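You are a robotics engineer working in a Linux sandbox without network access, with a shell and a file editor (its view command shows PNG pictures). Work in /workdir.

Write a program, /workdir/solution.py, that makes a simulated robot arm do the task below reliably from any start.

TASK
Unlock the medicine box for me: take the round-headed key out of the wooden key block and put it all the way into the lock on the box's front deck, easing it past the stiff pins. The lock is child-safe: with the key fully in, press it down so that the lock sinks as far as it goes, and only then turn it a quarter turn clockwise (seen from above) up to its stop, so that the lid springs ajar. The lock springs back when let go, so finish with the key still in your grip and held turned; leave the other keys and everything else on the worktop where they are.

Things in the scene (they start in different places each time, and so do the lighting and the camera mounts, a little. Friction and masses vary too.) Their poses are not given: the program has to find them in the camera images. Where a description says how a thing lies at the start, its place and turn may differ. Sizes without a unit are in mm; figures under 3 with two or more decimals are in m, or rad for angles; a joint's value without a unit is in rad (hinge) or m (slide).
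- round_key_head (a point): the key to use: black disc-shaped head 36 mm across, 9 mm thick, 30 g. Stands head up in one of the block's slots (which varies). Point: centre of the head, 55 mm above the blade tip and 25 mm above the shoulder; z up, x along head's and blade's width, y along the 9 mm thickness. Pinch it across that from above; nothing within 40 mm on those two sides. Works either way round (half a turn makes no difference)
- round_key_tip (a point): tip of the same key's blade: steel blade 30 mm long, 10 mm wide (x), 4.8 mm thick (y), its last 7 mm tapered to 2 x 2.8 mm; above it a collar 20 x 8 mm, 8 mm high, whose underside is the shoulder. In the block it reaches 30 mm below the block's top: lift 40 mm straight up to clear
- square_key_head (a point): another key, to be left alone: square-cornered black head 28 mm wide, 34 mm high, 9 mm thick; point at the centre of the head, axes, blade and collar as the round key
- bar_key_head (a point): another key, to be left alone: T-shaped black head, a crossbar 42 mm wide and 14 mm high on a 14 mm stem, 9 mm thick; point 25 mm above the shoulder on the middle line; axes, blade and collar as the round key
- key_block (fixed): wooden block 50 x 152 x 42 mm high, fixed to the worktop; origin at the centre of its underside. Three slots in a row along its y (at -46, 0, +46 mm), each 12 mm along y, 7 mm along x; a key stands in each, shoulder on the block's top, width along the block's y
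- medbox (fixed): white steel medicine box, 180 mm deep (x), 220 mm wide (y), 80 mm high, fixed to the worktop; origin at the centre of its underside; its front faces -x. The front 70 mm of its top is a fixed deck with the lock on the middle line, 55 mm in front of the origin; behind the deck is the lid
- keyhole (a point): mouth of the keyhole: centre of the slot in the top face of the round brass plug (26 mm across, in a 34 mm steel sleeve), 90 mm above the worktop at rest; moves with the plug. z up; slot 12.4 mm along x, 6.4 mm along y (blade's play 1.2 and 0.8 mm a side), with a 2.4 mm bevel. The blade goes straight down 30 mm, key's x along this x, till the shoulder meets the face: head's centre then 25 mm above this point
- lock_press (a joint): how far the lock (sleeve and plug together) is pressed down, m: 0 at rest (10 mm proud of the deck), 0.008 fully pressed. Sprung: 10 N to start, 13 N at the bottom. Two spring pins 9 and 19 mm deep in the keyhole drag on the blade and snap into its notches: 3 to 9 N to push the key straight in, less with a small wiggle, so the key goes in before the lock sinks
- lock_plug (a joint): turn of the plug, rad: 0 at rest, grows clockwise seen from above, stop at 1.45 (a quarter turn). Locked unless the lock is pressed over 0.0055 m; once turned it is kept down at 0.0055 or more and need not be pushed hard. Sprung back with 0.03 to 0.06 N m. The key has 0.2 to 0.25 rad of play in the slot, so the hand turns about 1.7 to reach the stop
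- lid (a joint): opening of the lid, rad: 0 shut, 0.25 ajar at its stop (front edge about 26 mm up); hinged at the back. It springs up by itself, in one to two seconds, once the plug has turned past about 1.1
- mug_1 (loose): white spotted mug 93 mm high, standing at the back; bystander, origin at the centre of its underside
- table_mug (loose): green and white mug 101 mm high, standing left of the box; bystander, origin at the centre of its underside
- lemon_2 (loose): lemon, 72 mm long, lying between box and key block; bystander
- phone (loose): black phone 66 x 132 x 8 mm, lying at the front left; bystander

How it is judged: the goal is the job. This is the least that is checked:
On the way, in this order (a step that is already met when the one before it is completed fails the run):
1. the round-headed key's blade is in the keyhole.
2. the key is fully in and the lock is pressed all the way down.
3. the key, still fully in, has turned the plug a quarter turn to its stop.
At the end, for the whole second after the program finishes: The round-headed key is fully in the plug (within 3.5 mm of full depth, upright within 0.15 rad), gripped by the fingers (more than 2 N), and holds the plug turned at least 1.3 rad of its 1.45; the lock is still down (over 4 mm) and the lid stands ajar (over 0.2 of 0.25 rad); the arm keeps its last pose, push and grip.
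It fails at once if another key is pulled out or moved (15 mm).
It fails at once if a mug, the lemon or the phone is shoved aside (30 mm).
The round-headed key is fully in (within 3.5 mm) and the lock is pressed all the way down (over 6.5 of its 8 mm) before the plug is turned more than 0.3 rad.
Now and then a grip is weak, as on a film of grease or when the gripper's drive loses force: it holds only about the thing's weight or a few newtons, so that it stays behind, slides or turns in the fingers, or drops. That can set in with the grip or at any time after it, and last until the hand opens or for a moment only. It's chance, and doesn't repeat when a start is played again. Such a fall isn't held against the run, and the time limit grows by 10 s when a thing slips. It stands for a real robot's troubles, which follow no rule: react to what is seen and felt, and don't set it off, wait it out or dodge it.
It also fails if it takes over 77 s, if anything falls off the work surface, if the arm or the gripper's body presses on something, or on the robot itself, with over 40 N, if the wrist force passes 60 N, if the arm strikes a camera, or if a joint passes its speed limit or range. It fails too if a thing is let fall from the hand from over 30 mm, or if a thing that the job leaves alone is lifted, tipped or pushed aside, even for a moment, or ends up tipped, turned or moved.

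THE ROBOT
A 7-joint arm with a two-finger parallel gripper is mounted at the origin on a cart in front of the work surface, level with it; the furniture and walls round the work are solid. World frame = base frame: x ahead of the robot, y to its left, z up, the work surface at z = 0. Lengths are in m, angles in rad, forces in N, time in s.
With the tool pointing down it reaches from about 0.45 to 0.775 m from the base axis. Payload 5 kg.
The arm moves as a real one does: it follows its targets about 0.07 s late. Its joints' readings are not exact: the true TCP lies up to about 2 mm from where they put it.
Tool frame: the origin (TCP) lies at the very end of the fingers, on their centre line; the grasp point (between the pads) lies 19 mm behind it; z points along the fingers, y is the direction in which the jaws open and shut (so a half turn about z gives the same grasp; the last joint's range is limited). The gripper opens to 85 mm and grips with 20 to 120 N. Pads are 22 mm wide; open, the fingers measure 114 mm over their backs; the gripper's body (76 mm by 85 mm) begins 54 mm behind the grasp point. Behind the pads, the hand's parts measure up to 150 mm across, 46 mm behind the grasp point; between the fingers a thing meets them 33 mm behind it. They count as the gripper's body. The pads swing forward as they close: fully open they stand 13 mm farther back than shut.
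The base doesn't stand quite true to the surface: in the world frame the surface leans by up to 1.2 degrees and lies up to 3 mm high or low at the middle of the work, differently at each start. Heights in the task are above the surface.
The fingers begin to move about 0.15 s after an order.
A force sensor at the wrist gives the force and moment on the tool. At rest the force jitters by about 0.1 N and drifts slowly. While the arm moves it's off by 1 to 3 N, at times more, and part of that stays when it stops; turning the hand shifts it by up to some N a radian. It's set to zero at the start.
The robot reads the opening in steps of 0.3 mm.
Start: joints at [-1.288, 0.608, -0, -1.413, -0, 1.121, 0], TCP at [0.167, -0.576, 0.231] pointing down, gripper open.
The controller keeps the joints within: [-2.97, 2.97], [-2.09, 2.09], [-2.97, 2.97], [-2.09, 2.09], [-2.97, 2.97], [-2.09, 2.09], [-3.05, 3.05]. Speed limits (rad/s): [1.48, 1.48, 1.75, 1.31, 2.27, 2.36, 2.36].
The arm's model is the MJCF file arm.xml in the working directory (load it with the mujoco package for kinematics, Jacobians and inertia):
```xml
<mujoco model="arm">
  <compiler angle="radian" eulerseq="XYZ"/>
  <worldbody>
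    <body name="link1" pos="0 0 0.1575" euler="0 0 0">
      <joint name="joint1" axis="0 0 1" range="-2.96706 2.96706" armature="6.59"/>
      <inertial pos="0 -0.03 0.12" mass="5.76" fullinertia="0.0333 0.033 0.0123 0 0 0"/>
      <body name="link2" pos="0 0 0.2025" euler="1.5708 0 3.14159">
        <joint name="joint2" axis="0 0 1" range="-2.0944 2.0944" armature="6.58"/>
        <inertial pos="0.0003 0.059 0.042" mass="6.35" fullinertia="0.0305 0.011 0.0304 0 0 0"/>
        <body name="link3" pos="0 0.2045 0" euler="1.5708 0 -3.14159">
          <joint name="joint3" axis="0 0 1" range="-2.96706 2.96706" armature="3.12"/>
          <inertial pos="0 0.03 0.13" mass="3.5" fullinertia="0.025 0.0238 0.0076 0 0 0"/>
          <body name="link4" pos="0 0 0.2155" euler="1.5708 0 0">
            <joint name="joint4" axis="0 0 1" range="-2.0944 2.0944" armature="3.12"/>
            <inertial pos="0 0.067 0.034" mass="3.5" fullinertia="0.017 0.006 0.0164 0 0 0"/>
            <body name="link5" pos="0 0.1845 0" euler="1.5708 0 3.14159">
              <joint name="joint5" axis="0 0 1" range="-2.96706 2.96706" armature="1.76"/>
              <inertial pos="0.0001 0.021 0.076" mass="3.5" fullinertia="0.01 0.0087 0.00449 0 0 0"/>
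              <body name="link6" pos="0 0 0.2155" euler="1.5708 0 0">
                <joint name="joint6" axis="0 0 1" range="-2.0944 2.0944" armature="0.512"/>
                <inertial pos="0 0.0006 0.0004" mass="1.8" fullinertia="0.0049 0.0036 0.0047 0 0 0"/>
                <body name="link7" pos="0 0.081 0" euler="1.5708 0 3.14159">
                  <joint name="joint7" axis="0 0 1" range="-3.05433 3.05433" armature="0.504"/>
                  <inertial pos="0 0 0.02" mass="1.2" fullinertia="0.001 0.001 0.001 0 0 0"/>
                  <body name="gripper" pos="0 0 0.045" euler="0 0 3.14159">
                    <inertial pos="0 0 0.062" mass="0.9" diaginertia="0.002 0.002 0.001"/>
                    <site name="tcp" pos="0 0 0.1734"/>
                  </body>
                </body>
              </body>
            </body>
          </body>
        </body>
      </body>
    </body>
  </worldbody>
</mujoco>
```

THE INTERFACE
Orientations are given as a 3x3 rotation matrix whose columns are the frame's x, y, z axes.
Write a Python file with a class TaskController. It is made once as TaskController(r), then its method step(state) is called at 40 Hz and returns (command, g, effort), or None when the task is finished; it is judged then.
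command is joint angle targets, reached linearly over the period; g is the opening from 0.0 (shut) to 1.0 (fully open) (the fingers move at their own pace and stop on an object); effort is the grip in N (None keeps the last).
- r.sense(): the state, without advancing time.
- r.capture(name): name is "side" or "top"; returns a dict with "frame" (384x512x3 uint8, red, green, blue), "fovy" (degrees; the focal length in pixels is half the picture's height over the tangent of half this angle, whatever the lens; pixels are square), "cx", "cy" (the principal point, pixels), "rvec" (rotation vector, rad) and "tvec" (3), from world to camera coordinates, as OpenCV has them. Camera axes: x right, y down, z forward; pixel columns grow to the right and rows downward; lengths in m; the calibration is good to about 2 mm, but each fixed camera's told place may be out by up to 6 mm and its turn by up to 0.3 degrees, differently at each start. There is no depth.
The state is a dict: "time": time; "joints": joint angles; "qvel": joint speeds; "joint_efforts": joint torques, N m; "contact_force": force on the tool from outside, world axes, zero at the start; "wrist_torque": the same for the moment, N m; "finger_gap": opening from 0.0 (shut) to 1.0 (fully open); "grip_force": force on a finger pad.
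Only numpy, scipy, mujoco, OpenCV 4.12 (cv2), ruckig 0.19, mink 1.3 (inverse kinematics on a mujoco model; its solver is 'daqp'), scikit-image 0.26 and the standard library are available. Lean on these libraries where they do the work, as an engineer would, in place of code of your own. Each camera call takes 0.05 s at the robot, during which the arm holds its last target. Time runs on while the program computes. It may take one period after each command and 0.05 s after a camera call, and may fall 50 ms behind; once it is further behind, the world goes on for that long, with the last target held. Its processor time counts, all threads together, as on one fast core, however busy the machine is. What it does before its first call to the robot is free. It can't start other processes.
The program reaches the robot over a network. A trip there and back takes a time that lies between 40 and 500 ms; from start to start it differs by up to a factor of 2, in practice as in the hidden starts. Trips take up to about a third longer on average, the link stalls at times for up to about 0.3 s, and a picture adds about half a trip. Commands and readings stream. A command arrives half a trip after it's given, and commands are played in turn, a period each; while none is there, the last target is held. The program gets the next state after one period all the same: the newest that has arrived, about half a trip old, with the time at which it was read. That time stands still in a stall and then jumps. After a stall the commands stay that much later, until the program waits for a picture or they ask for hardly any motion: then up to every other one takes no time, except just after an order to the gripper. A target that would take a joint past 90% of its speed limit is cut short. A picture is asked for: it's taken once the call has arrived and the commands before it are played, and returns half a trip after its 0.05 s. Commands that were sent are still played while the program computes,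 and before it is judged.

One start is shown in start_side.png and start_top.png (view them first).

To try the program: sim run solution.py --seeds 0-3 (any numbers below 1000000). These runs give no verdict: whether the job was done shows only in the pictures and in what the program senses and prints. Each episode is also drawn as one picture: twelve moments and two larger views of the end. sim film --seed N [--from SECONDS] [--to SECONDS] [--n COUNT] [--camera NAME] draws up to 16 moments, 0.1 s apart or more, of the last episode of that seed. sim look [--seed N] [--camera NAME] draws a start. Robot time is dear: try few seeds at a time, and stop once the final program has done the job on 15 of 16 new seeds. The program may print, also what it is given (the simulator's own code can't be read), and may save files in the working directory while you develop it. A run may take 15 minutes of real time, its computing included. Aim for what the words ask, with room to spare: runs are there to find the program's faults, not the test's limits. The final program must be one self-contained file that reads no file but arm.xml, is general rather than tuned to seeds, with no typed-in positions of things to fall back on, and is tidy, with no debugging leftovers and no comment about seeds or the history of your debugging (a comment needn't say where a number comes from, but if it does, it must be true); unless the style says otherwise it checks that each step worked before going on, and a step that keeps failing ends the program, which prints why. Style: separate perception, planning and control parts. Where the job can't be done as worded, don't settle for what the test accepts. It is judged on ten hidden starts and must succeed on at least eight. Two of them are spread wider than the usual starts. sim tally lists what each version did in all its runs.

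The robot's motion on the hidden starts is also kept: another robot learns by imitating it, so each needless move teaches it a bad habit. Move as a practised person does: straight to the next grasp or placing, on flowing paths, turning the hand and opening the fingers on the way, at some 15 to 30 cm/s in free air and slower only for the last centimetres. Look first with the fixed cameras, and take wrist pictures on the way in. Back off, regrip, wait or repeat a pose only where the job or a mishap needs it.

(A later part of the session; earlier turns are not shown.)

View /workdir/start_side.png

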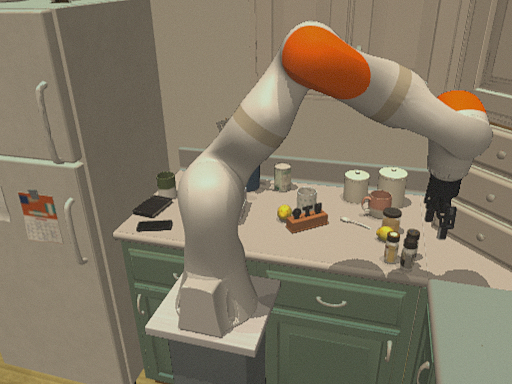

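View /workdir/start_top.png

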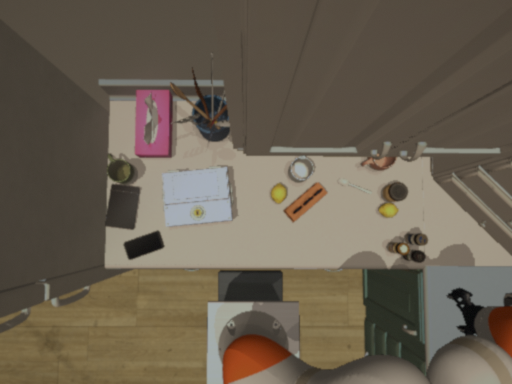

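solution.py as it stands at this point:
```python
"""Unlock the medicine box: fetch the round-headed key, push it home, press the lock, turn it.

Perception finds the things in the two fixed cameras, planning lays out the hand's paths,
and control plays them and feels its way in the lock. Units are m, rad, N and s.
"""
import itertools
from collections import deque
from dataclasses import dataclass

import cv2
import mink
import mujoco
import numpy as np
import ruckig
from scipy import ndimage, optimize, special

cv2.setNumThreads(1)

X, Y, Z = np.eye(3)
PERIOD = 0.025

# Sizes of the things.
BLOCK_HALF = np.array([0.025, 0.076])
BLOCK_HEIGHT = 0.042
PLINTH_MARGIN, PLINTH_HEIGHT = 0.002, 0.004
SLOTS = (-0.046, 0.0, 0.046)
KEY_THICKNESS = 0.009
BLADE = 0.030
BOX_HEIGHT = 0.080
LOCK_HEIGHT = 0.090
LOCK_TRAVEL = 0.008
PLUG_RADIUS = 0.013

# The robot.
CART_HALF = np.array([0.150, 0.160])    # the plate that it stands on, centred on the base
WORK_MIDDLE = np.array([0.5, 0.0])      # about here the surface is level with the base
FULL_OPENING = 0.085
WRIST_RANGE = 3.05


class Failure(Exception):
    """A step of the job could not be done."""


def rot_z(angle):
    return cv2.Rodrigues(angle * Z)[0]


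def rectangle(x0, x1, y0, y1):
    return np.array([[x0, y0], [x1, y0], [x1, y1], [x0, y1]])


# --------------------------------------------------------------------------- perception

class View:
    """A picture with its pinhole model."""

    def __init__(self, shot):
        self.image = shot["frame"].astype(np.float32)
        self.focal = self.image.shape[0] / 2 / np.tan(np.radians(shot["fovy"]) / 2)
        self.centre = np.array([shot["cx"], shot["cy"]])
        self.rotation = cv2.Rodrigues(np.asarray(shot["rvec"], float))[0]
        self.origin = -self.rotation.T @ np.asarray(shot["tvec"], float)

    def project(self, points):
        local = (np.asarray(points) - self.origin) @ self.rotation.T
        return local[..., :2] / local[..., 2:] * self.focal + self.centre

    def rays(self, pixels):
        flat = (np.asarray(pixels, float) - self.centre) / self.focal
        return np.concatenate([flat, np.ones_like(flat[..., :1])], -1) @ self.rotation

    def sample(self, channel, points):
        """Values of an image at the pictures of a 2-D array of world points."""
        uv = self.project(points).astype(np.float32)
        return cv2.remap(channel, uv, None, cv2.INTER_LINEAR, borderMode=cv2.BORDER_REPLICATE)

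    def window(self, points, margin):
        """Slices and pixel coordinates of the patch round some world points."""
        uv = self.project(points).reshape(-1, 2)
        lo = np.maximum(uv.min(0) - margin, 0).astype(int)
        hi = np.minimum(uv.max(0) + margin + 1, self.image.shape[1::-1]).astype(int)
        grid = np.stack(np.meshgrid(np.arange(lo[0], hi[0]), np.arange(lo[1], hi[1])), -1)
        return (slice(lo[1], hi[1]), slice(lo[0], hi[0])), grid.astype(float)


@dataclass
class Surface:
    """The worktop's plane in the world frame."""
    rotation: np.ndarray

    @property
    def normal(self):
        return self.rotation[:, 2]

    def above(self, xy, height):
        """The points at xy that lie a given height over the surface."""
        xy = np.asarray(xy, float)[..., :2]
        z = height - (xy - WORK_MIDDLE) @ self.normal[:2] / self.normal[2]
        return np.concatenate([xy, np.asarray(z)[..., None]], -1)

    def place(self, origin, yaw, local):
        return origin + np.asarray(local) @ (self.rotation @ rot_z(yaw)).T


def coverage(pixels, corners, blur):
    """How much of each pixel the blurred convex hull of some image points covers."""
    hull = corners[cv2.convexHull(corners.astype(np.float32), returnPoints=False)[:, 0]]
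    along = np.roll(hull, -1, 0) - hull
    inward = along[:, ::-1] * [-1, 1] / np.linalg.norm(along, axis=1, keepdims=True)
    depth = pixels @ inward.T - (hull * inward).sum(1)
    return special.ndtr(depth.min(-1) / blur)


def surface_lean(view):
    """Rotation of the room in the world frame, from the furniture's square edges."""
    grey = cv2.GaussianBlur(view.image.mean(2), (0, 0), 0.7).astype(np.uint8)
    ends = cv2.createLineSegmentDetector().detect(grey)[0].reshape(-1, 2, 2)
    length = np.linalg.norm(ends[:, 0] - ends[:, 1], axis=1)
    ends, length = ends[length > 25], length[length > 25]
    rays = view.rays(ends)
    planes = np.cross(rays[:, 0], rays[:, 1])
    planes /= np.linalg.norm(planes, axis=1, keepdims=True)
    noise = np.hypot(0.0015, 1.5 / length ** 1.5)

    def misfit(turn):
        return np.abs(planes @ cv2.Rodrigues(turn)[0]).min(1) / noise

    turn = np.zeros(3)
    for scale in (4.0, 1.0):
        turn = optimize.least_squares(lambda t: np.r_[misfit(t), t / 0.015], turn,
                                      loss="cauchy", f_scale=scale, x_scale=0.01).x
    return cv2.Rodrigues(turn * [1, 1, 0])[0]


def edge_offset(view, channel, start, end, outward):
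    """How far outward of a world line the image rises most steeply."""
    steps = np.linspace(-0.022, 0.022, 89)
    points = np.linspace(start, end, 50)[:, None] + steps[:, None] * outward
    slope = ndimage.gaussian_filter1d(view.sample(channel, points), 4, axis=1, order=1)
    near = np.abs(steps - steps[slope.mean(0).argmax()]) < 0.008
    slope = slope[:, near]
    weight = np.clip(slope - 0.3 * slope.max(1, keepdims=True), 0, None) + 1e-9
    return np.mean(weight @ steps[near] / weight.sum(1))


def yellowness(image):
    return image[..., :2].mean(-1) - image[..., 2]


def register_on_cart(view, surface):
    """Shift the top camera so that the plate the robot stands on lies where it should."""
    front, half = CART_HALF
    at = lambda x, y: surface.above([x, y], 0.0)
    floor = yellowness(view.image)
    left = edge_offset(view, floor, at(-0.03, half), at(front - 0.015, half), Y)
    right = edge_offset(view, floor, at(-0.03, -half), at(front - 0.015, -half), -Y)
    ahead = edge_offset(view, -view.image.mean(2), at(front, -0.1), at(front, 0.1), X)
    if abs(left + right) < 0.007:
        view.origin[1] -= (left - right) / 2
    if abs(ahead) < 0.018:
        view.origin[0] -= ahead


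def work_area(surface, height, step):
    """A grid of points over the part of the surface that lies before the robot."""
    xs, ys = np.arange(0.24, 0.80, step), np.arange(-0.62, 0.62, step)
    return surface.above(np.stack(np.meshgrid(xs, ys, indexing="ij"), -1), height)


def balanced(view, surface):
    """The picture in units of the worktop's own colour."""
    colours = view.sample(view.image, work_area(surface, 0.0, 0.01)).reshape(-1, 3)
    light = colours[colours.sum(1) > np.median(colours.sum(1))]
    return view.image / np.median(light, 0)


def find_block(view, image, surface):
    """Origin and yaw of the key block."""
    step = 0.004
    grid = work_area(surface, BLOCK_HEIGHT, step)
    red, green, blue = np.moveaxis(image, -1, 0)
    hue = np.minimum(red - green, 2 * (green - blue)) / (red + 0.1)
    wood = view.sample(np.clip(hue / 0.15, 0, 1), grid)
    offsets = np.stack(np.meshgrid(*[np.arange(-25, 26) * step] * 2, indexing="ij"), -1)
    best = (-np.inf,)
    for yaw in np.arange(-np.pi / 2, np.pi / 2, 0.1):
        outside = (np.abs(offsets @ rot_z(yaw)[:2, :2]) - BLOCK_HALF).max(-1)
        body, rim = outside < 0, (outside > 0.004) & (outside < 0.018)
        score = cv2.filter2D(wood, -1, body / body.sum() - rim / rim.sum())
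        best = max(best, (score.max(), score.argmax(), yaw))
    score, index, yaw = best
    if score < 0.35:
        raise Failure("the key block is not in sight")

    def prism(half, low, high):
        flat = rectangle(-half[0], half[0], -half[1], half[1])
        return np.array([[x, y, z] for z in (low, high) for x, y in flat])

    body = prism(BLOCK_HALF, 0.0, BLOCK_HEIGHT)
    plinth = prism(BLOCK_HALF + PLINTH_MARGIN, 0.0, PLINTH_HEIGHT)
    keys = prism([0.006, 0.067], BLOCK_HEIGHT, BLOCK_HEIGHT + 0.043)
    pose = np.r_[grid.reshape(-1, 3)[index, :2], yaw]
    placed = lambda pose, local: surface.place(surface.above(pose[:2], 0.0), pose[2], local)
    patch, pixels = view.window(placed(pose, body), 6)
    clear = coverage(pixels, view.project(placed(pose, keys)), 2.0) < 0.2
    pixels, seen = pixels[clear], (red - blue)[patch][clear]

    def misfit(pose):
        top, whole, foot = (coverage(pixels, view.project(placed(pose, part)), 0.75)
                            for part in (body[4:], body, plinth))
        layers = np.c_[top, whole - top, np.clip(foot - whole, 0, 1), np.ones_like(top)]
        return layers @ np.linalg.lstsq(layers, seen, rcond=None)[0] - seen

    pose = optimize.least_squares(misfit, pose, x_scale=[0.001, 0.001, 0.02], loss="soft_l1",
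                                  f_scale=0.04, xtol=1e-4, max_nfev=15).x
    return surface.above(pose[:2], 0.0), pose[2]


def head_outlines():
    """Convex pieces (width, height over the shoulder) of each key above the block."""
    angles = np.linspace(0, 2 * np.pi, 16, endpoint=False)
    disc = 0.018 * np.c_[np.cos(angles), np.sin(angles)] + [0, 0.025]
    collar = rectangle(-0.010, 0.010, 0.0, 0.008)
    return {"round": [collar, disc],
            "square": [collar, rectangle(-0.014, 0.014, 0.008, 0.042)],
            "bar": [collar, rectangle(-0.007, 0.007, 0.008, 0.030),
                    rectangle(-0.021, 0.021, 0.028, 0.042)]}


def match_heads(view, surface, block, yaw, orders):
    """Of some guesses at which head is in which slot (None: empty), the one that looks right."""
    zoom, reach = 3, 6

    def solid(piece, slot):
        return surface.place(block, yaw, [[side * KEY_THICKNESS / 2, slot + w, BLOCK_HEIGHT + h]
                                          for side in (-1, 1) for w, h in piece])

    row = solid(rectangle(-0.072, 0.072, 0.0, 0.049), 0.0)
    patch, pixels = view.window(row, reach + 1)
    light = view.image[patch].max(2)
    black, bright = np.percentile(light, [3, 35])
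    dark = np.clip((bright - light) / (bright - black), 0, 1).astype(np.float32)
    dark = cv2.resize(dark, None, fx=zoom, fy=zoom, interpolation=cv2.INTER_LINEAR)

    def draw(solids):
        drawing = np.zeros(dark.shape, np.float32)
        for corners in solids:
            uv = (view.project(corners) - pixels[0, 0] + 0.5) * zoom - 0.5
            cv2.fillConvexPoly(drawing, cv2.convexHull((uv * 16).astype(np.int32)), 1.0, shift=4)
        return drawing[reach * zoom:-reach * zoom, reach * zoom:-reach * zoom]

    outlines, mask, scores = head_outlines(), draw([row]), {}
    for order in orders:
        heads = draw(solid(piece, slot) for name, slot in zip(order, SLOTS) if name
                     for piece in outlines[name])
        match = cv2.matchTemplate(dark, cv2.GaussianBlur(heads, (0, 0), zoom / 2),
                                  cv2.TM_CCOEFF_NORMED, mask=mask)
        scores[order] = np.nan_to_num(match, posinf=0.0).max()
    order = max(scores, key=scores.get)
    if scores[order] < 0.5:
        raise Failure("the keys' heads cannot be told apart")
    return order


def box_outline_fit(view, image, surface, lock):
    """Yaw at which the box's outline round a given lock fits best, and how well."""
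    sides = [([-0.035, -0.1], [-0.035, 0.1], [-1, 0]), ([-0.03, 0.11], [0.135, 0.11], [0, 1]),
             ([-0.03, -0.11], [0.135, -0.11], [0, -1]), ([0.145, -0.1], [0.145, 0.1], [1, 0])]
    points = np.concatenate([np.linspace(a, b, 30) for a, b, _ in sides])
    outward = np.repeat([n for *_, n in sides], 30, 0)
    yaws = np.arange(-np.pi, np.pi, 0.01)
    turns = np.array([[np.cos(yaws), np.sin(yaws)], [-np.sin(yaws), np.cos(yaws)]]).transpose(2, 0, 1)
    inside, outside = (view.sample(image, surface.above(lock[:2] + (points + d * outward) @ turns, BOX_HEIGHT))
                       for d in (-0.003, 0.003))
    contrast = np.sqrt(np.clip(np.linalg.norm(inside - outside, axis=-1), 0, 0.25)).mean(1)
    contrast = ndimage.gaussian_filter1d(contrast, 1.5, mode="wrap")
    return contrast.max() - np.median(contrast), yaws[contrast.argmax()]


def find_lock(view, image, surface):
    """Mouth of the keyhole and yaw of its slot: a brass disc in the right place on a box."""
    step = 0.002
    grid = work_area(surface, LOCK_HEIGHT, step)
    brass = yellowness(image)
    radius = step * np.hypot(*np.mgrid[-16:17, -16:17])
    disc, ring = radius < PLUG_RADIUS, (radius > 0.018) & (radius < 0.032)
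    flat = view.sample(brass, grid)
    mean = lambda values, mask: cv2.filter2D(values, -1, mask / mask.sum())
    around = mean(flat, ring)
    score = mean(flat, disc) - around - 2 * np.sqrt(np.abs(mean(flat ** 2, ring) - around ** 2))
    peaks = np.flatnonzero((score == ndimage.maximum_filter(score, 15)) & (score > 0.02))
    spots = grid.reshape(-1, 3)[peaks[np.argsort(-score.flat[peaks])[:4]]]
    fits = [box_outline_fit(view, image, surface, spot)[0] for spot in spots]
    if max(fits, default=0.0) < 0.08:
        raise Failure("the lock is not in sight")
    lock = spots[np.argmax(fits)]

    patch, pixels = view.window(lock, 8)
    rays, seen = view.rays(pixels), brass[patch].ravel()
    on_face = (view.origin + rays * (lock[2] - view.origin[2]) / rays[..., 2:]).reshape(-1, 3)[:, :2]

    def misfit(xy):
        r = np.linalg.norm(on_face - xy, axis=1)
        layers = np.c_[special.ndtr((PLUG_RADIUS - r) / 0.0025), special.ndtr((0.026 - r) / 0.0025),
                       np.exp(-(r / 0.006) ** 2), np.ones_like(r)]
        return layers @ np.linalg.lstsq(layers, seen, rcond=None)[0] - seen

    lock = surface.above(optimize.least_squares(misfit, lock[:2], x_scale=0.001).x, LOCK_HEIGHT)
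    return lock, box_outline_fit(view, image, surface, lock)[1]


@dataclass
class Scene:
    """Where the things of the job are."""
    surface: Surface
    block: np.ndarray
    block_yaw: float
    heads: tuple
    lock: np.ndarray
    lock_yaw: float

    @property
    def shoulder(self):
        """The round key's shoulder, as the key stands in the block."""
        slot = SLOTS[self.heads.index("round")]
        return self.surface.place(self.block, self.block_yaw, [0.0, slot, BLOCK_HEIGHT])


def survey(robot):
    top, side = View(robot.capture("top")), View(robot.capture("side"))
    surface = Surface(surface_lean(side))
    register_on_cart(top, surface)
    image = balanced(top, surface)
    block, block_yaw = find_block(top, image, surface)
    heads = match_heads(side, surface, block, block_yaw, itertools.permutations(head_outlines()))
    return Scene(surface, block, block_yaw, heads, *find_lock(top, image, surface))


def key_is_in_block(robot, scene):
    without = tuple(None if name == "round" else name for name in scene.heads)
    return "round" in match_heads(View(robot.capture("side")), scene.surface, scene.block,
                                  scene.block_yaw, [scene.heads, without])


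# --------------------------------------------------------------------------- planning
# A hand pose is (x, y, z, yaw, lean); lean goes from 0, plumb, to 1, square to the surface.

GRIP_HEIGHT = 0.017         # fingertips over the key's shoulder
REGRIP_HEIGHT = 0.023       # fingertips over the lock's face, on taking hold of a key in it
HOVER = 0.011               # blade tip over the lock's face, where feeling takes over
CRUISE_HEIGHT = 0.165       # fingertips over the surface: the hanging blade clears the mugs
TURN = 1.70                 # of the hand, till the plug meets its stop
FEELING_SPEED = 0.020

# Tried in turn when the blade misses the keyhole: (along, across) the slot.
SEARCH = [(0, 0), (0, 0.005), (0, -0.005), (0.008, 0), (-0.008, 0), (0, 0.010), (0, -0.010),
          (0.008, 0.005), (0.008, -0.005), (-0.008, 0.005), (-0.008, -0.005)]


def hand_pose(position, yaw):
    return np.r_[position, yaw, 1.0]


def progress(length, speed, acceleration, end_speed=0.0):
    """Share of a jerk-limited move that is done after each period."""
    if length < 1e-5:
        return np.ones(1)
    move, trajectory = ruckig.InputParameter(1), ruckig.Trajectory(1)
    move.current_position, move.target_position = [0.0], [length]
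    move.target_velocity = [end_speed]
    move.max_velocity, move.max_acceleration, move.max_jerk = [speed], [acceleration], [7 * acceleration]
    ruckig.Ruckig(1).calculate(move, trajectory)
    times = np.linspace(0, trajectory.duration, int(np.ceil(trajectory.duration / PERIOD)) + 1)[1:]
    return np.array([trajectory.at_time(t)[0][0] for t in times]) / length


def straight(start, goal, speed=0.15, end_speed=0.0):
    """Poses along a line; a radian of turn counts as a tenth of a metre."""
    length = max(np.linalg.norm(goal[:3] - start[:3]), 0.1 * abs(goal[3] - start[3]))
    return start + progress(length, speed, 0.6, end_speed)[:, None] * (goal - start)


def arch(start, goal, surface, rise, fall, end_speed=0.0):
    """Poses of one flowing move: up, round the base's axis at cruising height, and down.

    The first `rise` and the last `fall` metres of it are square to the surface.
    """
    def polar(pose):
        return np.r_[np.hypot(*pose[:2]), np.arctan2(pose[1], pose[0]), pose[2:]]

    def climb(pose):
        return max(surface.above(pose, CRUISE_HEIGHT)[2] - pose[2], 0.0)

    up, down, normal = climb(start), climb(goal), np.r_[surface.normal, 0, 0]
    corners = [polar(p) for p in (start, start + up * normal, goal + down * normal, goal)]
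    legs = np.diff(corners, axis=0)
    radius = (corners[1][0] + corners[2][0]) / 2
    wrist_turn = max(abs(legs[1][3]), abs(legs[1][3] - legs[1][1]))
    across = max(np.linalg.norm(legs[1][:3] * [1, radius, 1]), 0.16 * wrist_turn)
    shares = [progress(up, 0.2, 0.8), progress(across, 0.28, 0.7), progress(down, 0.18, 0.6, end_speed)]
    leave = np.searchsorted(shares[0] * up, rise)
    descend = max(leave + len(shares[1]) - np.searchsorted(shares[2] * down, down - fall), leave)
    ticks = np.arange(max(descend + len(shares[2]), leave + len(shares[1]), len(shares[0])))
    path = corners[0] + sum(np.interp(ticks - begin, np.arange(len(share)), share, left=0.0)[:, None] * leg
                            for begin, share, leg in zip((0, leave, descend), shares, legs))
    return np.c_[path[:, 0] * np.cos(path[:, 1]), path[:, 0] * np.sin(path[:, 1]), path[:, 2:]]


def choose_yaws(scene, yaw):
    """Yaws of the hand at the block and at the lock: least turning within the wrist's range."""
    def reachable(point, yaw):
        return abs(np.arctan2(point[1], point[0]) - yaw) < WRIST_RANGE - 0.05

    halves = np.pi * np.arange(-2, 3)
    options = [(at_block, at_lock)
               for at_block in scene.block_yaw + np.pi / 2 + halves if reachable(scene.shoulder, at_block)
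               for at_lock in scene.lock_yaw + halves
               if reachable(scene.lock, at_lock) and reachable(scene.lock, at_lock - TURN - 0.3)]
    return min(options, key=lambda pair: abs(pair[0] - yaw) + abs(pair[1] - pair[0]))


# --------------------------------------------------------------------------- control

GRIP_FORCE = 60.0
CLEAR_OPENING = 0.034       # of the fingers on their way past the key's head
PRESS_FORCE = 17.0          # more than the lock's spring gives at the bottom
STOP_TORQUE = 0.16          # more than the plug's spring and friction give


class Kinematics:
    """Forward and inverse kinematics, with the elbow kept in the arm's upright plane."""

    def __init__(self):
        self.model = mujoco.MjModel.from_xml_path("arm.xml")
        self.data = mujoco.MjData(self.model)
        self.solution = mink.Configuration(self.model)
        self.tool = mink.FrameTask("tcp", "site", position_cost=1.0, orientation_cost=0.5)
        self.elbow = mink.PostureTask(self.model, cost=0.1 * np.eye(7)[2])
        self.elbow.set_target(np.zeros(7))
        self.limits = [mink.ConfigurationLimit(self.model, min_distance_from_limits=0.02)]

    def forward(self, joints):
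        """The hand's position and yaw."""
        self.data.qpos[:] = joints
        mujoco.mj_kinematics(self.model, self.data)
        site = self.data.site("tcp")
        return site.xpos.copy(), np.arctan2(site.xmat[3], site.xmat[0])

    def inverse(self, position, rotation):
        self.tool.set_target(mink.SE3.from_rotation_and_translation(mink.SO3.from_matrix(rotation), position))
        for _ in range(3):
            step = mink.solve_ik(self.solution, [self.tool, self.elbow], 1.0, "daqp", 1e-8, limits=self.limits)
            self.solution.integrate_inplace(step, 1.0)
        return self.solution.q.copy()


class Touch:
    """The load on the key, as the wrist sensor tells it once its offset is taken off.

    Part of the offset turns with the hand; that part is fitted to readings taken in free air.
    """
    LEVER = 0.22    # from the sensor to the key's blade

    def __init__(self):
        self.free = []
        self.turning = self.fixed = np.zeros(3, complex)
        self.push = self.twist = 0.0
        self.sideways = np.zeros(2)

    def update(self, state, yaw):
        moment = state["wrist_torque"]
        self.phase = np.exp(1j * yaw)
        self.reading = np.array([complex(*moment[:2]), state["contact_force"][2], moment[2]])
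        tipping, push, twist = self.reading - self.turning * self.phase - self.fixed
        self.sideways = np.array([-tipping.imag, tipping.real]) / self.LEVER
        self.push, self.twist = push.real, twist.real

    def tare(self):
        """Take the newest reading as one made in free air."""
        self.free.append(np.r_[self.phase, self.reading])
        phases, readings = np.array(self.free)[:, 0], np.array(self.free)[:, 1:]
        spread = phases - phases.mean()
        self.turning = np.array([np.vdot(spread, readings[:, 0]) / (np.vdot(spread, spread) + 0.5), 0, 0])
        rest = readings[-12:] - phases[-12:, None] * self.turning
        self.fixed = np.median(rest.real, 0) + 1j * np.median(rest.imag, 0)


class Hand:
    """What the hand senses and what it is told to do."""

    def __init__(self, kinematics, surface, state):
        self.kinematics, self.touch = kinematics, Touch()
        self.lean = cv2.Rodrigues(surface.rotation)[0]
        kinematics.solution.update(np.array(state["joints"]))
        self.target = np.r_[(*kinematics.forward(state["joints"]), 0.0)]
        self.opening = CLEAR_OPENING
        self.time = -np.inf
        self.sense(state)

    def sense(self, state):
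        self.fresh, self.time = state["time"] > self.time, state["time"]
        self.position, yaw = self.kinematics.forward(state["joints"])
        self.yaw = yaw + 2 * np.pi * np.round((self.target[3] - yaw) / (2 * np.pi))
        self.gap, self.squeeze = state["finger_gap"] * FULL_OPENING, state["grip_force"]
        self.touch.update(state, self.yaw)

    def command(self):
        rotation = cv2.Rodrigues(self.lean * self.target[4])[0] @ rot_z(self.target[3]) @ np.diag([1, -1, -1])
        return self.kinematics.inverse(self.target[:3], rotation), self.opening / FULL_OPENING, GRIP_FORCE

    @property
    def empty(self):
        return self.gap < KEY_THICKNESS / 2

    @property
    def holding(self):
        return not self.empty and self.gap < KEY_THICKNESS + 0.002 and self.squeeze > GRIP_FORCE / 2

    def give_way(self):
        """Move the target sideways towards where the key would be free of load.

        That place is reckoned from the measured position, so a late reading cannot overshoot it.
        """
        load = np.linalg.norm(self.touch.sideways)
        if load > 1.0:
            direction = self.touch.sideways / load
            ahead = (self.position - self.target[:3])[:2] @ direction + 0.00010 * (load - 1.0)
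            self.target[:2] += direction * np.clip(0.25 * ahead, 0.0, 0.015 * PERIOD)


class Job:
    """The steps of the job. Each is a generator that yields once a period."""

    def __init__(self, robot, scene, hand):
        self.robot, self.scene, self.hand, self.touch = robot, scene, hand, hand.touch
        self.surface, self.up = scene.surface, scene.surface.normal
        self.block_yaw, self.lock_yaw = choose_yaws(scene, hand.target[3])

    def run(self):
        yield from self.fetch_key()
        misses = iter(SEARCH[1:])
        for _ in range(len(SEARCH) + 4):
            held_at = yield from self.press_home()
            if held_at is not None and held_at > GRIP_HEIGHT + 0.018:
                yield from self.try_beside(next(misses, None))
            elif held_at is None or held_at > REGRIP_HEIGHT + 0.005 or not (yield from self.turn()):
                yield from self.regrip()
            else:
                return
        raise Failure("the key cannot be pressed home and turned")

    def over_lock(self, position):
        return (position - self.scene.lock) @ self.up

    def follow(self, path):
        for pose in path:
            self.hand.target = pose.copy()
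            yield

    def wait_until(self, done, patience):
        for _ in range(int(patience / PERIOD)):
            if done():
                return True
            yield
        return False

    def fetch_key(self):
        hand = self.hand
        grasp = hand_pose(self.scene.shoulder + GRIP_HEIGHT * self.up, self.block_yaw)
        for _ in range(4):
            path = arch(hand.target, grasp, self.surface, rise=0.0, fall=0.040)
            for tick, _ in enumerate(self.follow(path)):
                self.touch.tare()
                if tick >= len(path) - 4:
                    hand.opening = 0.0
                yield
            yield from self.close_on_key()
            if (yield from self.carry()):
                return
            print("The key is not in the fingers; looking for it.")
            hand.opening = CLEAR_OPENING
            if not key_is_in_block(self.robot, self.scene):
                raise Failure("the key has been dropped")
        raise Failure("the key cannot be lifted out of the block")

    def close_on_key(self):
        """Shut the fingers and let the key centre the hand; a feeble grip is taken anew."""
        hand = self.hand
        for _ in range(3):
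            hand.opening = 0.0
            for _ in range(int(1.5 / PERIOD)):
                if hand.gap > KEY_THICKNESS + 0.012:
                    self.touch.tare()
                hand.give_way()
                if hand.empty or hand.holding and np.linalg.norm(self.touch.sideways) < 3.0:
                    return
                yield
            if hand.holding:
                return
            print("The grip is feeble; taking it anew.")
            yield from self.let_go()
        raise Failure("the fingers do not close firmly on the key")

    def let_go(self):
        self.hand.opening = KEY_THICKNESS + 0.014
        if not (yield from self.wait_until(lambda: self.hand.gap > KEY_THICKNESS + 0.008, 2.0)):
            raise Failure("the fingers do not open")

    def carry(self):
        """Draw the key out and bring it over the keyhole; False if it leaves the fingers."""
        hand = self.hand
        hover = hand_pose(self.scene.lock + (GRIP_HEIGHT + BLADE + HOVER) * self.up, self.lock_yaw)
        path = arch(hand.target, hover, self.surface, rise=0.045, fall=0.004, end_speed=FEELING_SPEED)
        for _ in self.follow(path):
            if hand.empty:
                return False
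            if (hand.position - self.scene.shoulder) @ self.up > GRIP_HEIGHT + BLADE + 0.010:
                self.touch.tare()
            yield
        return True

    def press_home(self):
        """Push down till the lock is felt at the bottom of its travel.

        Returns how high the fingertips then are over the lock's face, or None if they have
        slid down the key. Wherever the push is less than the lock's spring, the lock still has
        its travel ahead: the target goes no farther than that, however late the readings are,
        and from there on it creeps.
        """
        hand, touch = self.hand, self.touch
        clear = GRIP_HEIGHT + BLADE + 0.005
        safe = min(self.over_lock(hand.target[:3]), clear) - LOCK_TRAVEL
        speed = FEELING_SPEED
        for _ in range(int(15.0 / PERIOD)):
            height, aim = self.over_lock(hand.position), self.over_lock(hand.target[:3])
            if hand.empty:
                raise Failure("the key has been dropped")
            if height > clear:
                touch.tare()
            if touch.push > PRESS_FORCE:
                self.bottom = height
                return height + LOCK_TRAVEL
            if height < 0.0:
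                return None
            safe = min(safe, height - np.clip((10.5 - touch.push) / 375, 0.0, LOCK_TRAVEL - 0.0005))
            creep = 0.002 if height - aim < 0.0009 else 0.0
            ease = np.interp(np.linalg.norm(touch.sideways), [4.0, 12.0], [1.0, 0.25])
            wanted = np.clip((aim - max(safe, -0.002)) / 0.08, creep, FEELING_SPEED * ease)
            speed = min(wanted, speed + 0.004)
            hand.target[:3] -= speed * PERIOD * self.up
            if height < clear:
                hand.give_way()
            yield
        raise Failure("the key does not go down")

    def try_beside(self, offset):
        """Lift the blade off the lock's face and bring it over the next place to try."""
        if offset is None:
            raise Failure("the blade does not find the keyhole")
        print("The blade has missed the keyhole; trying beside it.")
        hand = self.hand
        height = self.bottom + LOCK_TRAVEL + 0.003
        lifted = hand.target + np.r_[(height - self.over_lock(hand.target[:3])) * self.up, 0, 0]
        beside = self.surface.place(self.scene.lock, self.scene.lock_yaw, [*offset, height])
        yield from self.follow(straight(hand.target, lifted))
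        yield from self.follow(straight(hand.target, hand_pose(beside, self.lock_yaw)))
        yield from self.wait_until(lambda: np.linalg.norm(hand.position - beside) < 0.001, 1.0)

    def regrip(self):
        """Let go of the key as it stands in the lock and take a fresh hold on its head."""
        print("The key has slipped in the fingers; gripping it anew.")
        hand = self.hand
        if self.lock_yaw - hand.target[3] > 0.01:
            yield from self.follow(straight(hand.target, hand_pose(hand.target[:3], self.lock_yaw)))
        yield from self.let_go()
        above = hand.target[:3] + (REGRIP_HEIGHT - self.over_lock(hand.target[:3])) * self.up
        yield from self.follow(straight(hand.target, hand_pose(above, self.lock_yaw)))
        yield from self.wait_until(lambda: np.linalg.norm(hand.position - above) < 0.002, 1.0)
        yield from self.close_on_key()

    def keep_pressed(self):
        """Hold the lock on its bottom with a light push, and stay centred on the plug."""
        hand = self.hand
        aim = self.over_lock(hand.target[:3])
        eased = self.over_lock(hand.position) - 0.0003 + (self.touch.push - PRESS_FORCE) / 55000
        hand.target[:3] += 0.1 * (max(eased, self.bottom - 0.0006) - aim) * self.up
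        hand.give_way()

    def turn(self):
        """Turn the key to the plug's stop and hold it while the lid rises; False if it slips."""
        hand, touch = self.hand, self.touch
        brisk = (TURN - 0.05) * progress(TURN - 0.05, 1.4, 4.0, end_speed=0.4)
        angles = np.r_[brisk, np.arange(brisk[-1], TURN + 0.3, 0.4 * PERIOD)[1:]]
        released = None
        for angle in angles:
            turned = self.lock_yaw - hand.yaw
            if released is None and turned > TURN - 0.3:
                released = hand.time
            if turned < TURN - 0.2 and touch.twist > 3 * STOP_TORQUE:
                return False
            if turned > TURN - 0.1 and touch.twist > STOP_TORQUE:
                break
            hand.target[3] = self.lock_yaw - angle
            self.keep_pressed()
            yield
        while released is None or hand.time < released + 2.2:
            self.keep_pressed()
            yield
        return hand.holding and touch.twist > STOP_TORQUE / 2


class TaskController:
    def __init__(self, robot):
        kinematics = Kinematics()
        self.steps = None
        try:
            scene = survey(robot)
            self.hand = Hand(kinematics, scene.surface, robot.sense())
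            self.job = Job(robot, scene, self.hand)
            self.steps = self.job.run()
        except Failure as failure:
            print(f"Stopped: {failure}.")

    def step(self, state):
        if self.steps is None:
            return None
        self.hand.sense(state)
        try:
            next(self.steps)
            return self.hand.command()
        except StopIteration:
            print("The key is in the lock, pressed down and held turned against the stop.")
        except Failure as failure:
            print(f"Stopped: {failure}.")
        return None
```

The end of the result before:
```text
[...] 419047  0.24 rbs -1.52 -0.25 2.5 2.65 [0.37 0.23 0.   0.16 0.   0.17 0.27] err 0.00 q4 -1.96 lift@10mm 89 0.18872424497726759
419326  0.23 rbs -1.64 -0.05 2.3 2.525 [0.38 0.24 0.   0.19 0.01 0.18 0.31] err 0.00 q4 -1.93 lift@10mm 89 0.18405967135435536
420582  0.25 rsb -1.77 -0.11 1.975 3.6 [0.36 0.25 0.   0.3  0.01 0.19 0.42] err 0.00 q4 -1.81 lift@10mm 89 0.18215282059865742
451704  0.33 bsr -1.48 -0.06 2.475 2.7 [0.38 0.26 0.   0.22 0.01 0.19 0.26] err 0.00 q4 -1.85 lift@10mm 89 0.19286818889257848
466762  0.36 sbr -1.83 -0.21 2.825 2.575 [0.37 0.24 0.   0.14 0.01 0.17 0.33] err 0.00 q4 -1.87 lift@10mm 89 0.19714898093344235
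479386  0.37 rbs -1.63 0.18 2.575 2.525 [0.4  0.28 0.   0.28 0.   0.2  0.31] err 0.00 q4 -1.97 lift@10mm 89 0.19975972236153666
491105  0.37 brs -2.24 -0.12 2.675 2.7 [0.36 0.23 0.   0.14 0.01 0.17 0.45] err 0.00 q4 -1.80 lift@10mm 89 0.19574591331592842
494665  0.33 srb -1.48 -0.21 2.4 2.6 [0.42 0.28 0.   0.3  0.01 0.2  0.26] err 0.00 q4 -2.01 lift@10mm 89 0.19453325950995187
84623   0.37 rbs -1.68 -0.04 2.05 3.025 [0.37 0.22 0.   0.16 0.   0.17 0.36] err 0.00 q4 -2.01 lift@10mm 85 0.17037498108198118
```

```bash
cd /workdir; sed -i 's/LEVER = 0.22 /LEVER = 0.24 /' solution.py; cat solution.py dev/wrap.py > dev/try.py; sim run dev/try.py --seeds 0-3
```

```text
seed 0: ran (15.65 s, 0.15 s of it while the program computed)
  peaks (forces smoothed over 0.04 s; joint_speed as a share of its limit): {'wrist_N': 25.11, 'joint_speed': 0.59}
  printed:
    The key is in the lock, pressed down and held turned against the stop.
    419047 fetch_key@0.6[1,0,0.02] close_on_key@3.1[1,16,0.02] carry@3.7[2,2,0.02] press_home@6.4[17,8,0.03] turn@10.1[26,12,0.30]
    block [ 0.453 -0.303  0.038] 0.05 lock [0.431 0.117 0.092] -0.25 grasp [ 1.4  0.  17. ] in [1.7 2.  7.3] end [-1.3 -0.1  7.3] turn 1.82 tw 0.24 push 16.4 side [-1.2  1. ] gap 7.9 sq 63
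seed 1: stopped at 4.95 s: the arm or the gripper's body pressed on something with over 40 N (arm wrist2 on upper_side_c16) (4.95 s, 0.16 s of it while the program computed)
  peaks (forces smoothed over 0.04 s; joint_speed as a share of its limit): {'wrist_N': 12.41, 'joint_speed': 0.33}
seed 2: ran (15.23 s, 0.16 s of it while the program computed)
  peaks (forces smoothed over 0.04 s; joint_speed as a share of its limit): {'wrist_N': 23.1, 'joint_speed': 0.59}
  printed:
    The key is in the lock, pressed down and held turned against the stop.
    466762 fetch_key@0.5[2,0,0.02] close_on_key@3.3[1,7,0.01] carry@3.8[2,2,0.02] press_home@6.3[17,6,0.04] turn@9.9[24,9,0.17]
    block [ 0.48  -0.207  0.038] -0.26 lock [0.446 0.19  0.093] -0.21 grasp [ 0.5  0.  17. ] in [1.5 1.8 7.1] end [-0.3 -0.1  7. ] turn 1.70 tw 0.15 push 15.6 side [-2.   0.5] gap 7.7 sq 64
seed 3: ran (15.22 s, 0.15 s of it while the program computed)
  peaks (forces smoothed over 0.04 s; joint_speed as a share of its limit): {'wrist_N': 25.16, 'joint_speed': 0.59}
  printed:
    The key is in the lock, pressed down and held turned against the stop.
    367716 fetch_key@0.6[1,0,0.02] close_on_key@3.4[1,16,0.01] carry@4.0[1,7,0.02] press_home@6.3[17,8,0.02] turn@9.7[26,6,0.35]
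    block [ 0.465 -0.203  0.041] -0.28 lock [0.406 0.121 0.088] 0.05 grasp [ 1.5  0.  17. ] in [ 2.3  0.3 13.1] end [ 2.6  0.5 13.1] turn 1.84 tw 0.31 push 17.3 side [-1.4  1. ] gap 7.4 sq 67
seed 0 drawn, picture: /workdir/pics/film_25_0.png
seed 1 drawn, picture: /workdir/pics/film_25_1.png
seed 2 drawn, picture: /workdir/pics/film_25_2.png
seed 3 drawn, picture: /workdir/pics/film_25_3.png
4 run
```

```bash
cd /workdir; sim film --seed 1 --from 4.3 --to 5.0 --n 2 --camera side;  sim film --seed 1 --from 4.3 --to 5.0 --n 2 --camera top; ls pics
```

View /workdir/pics/film_25_1.png

```text
picture: /workdir/pics/part_1_1.png
picture: /workdir/pics/part_2_1.png
film_21_0.png
film_25_0.png
film_25_1.png
film_25_2.png
film_25_3.png
look_1.png
part_0_0.png
part_1_1.png
part_2_1.png
```

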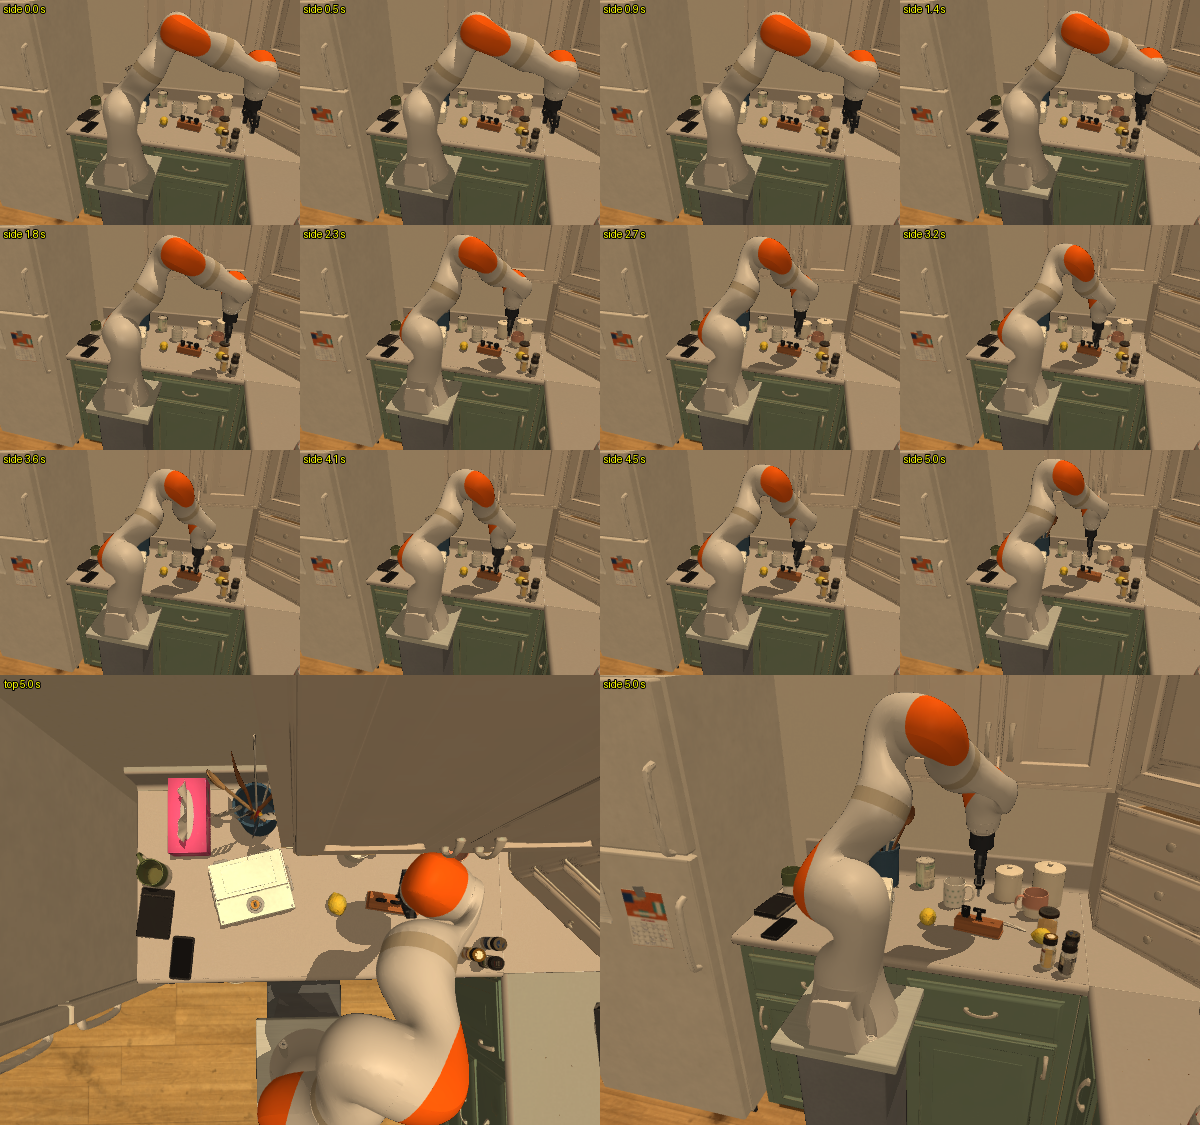

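```bash
cd /workdir; python - <<'E'
import sys;sys.path.insert(0,'.')
from solution import *
import pickle
log,shots,I=pickle.load(open('data/r_419047.pkl','rb'))
t=shots[-2][1]['frame'];s=shots[-1][1]['frame']
a=cv2.resize(t[90:200,220:480],None,fx=7,fy=7,interpolation=2);b=cv2.resize(s[0:150,240:500],None,fx=7,fy=7,interpolation=2)
f=lambda a:np.clip((a.astype(float)-np.percentile(a,2))*255/(np.percentile(a,99)-np.percentile(a,2)),0,255).astype('u1')
cv2.imwrite('/tmp/z.png',np.vstack([f(a),f(b)])[:,:,::-1])
E
```

View /tmp/z.png

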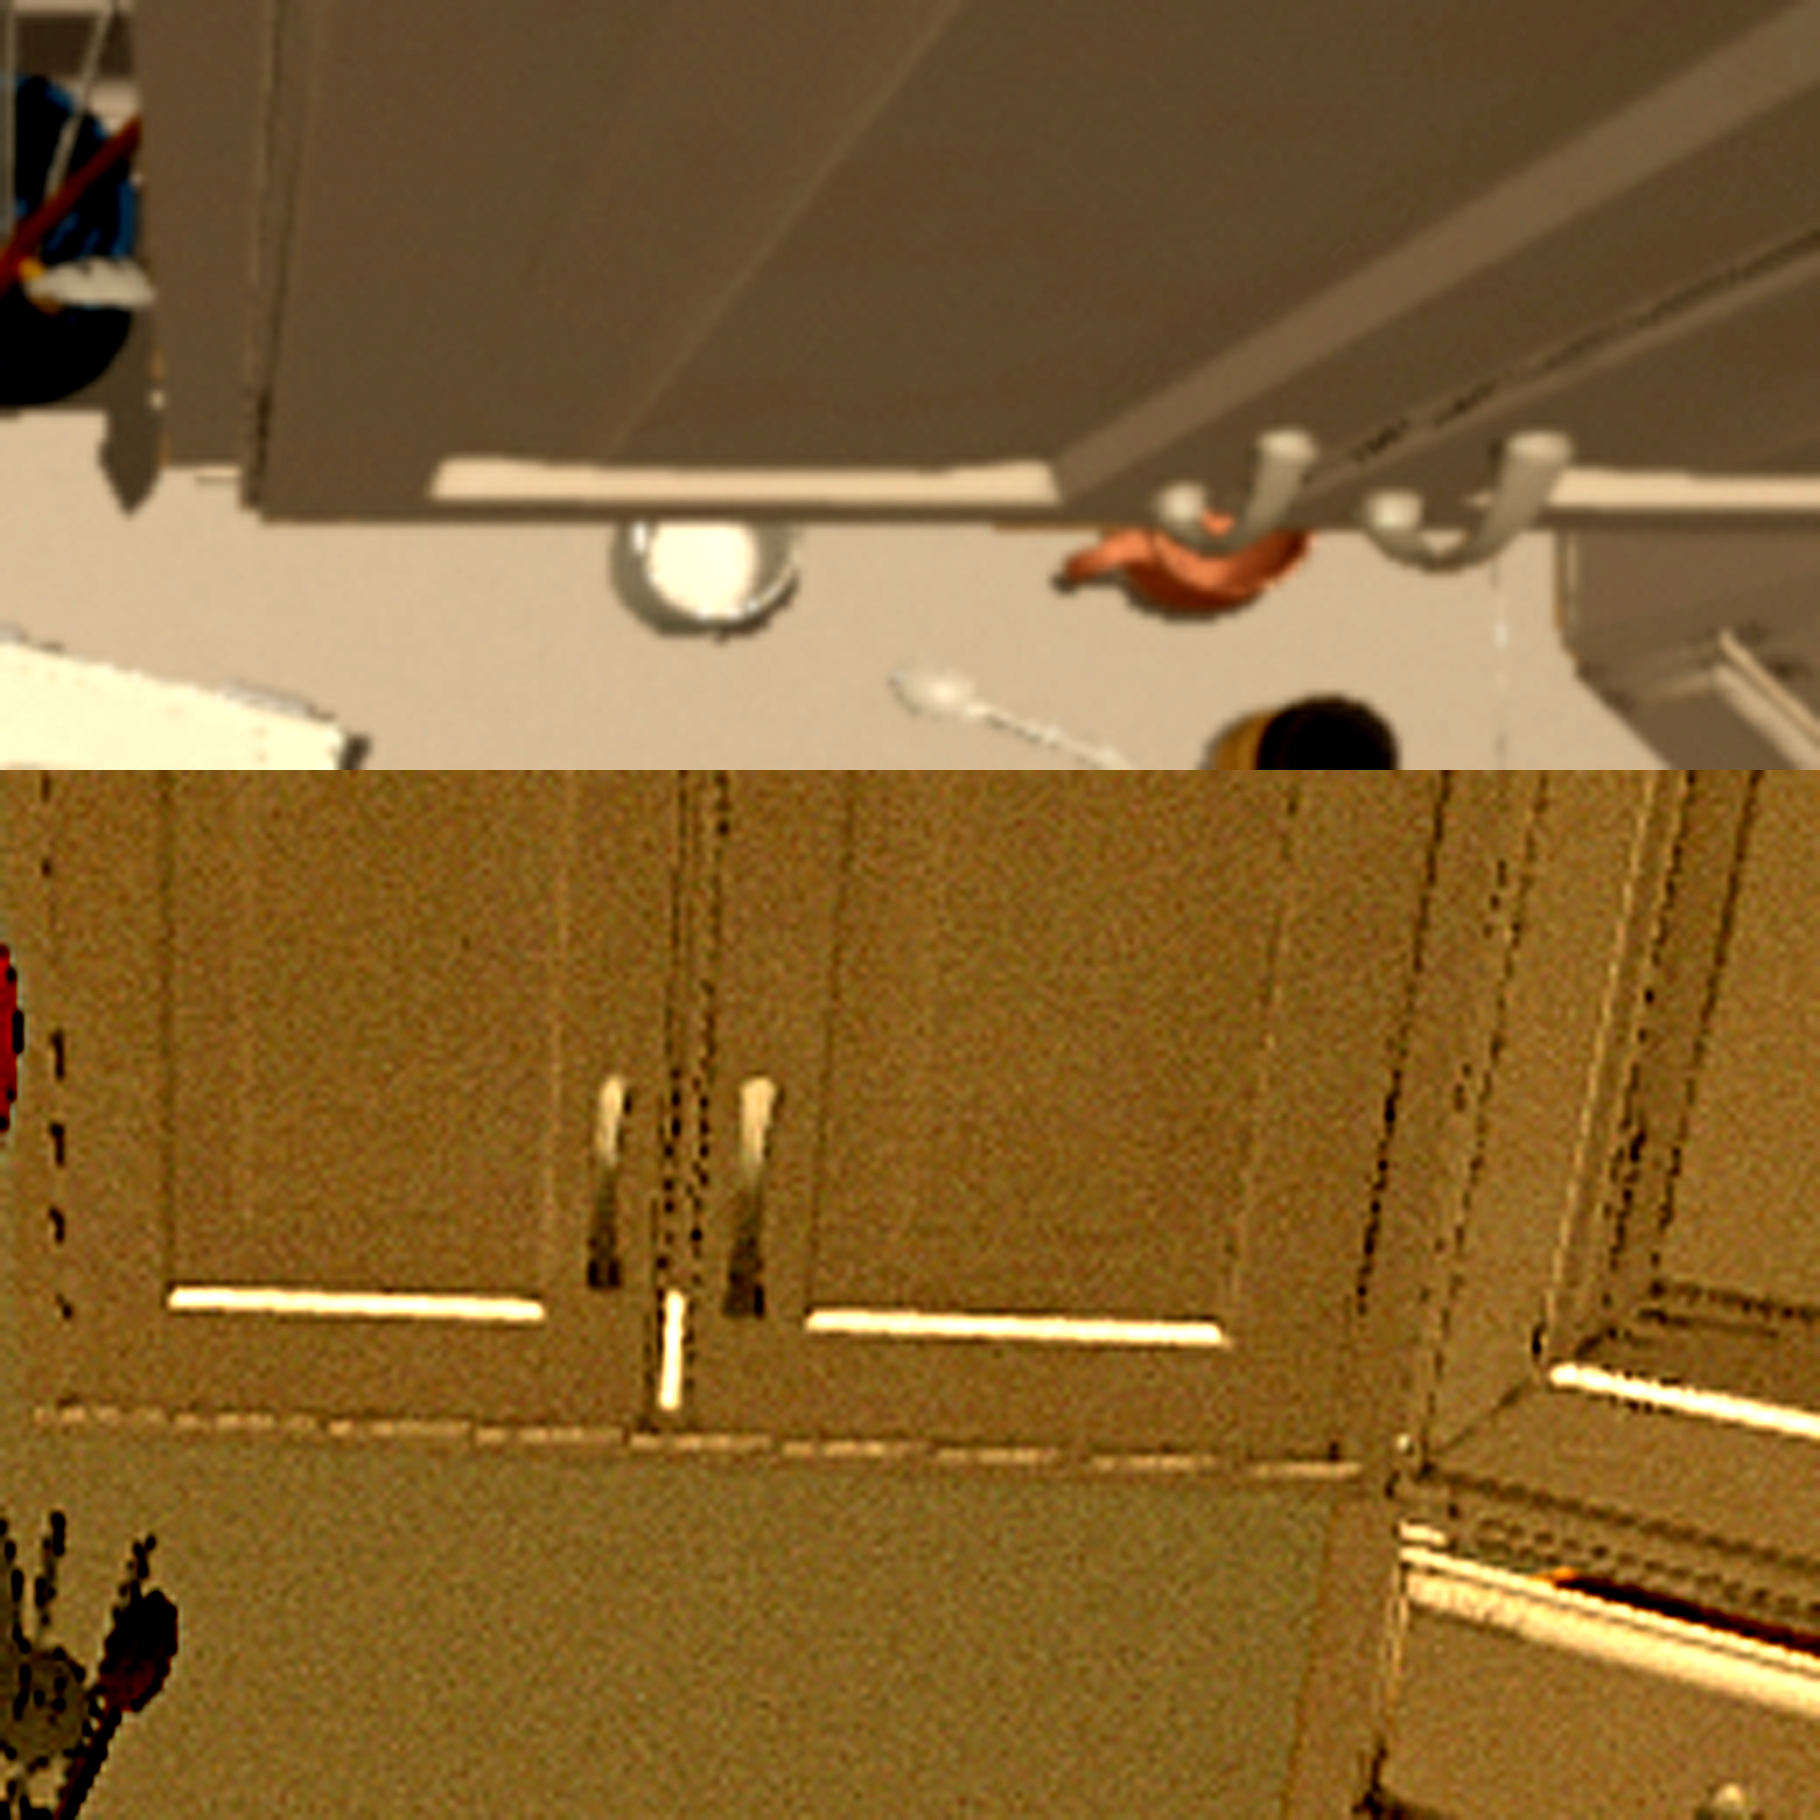

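```bash
cd /workdir; python - <<'E'
import sys;sys.path.insert(0,'.')
from solution import *
import pickle
np.set_printoptions(precision=3,suppress=True)
log,shots,I=pickle.load(open('data/r_419047.pkl','rb'))
T=View(shots[0][1]);S=View(shots[1][1]);sf=Surface(surface_lean(S));register_on_cart(T,sf)
def tri(a,b):
    a=np.array([220+a[0]/7,90+a[1]/7])-.5;b=np.array([240+b[0]/7,(b[1]-770)/7])-.5
    r=optimize.least_squares(lambda p:np.r_[T.project(p)-a,S.project(p)-b],[.6,0,.5]);p=r.x
    return p,(p-[.5,0,0])@sf.rotation+[.5,0,0],r.fun
for n,a,b in [('door corner',(262,522),(55,1412)),('panel l',(432,498),(172,1307)),('panel r',(1058,502),(543,1320)),('h1 low',(1183,497),(603,1280)),('h1 top',(1287,440),(615,1085)),('h1 mid',(1225,553),(603,1180)),('h2 mid',(1445,570),(750,1195)),('h2 low',(1393,508),(743,1305)),('corner cab',(1580,675),(1410,1540)),]:
    print(n,*tri(a,b))
print(sf.normal)
# the collision in seed 1
class R:
    def __init__(s,d): s.d=d
    def capture(s,n): return s.d[n][0]
sc=survey(R(pickle.load(open('data/g_353231.pkl','rb'))));n=sc.surface.normal;print(n,sc.shoulder)
p=arch(hand_pose(sc.shoulder+.017*n,-1.75),hand_pose(sc.lock+.058*n,.22),sc.surface,.045,.004,.02);print(p[16:60:4])
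print(p[16:60:4,:3]+.2994*n)
E
```

```text
door corner [0.577 0.023 0.472] [0.573 0.029 0.472] [-1.642  0.48   2.673 -0.222]
panel l [ 0.577 -0.033  0.527] [ 0.572 -0.026  0.528] [-0.32   0.087  0.537 -0.069]
panel r [ 0.575 -0.228  0.527] [ 0.571 -0.22   0.531] [-1.208  0.253  1.921 -0.546]
h1 low [ 0.573 -0.259  0.548] [ 0.569 -0.251  0.552] [-1.607  0.317  2.575 -0.814]
h1 top [ 0.573 -0.258  0.639] [ 0.568 -0.249  0.643] [-1.073  0.198  1.864 -0.647]
h1 mid [ 0.548 -0.255  0.598] [ 0.544 -0.247  0.602] [-0.813  0.157  1.346 -0.438]
h2 mid [ 0.545 -0.322  0.592] [ 0.54  -0.313  0.597] [-0.303  0.052  0.488 -0.187]
h2 low [ 0.571 -0.327  0.538] [ 0.567 -0.319  0.544] [-1.633  0.287  2.545 -0.943]
corner cab [ 0.547 -0.532  0.378] [ 0.544 -0.527  0.385] [ 26.765  -3.696 -34.771  16.313]
[ 0.008 -0.014  1.   ]
[0.019 0.002 1.   ] [ 0.486 -0.31   0.043]
[[ 0.487 -0.309  0.106 -1.75   1.   ]
 [ 0.488 -0.308  0.125 -1.744  1.   ]
 [ 0.492 -0.301  0.145 -1.714  1.   ]
 [ 0.498 -0.288  0.159 -1.656  1.   ]
 [ 0.506 -0.268  0.165 -1.569  1.   ]
 [ 0.516 -0.242  0.166 -1.459  1.   ]
 [ 0.524 -0.214  0.166 -1.344  1.   ]
 [ 0.531 -0.187  0.166 -1.228  1.   ]
 [ 0.536 -0.159  0.166 -1.112  1.   ]
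 [ 0.54  -0.131  0.165 -0.997  1.   ]
 [ 0.543 -0.103  0.165 -0.881  1.   ]]
[[ 0.493 -0.309  0.405]
 [ 0.494 -0.307  0.425]
 [ 0.497 -0.3    0.444]
 [ 0.504 -0.287  0.458]
 [ 0.512 -0.267  0.464]
 [ 0.521 -0.241  0.465]
 [ 0.529 -0.214  0.465]
 [ 0.536 -0.186  0.465]
 [ 0.542 -0.158  0.465]
 [ 0.546 -0.13   0.465]
 [ 0.548 -0.103  0.465]]
```

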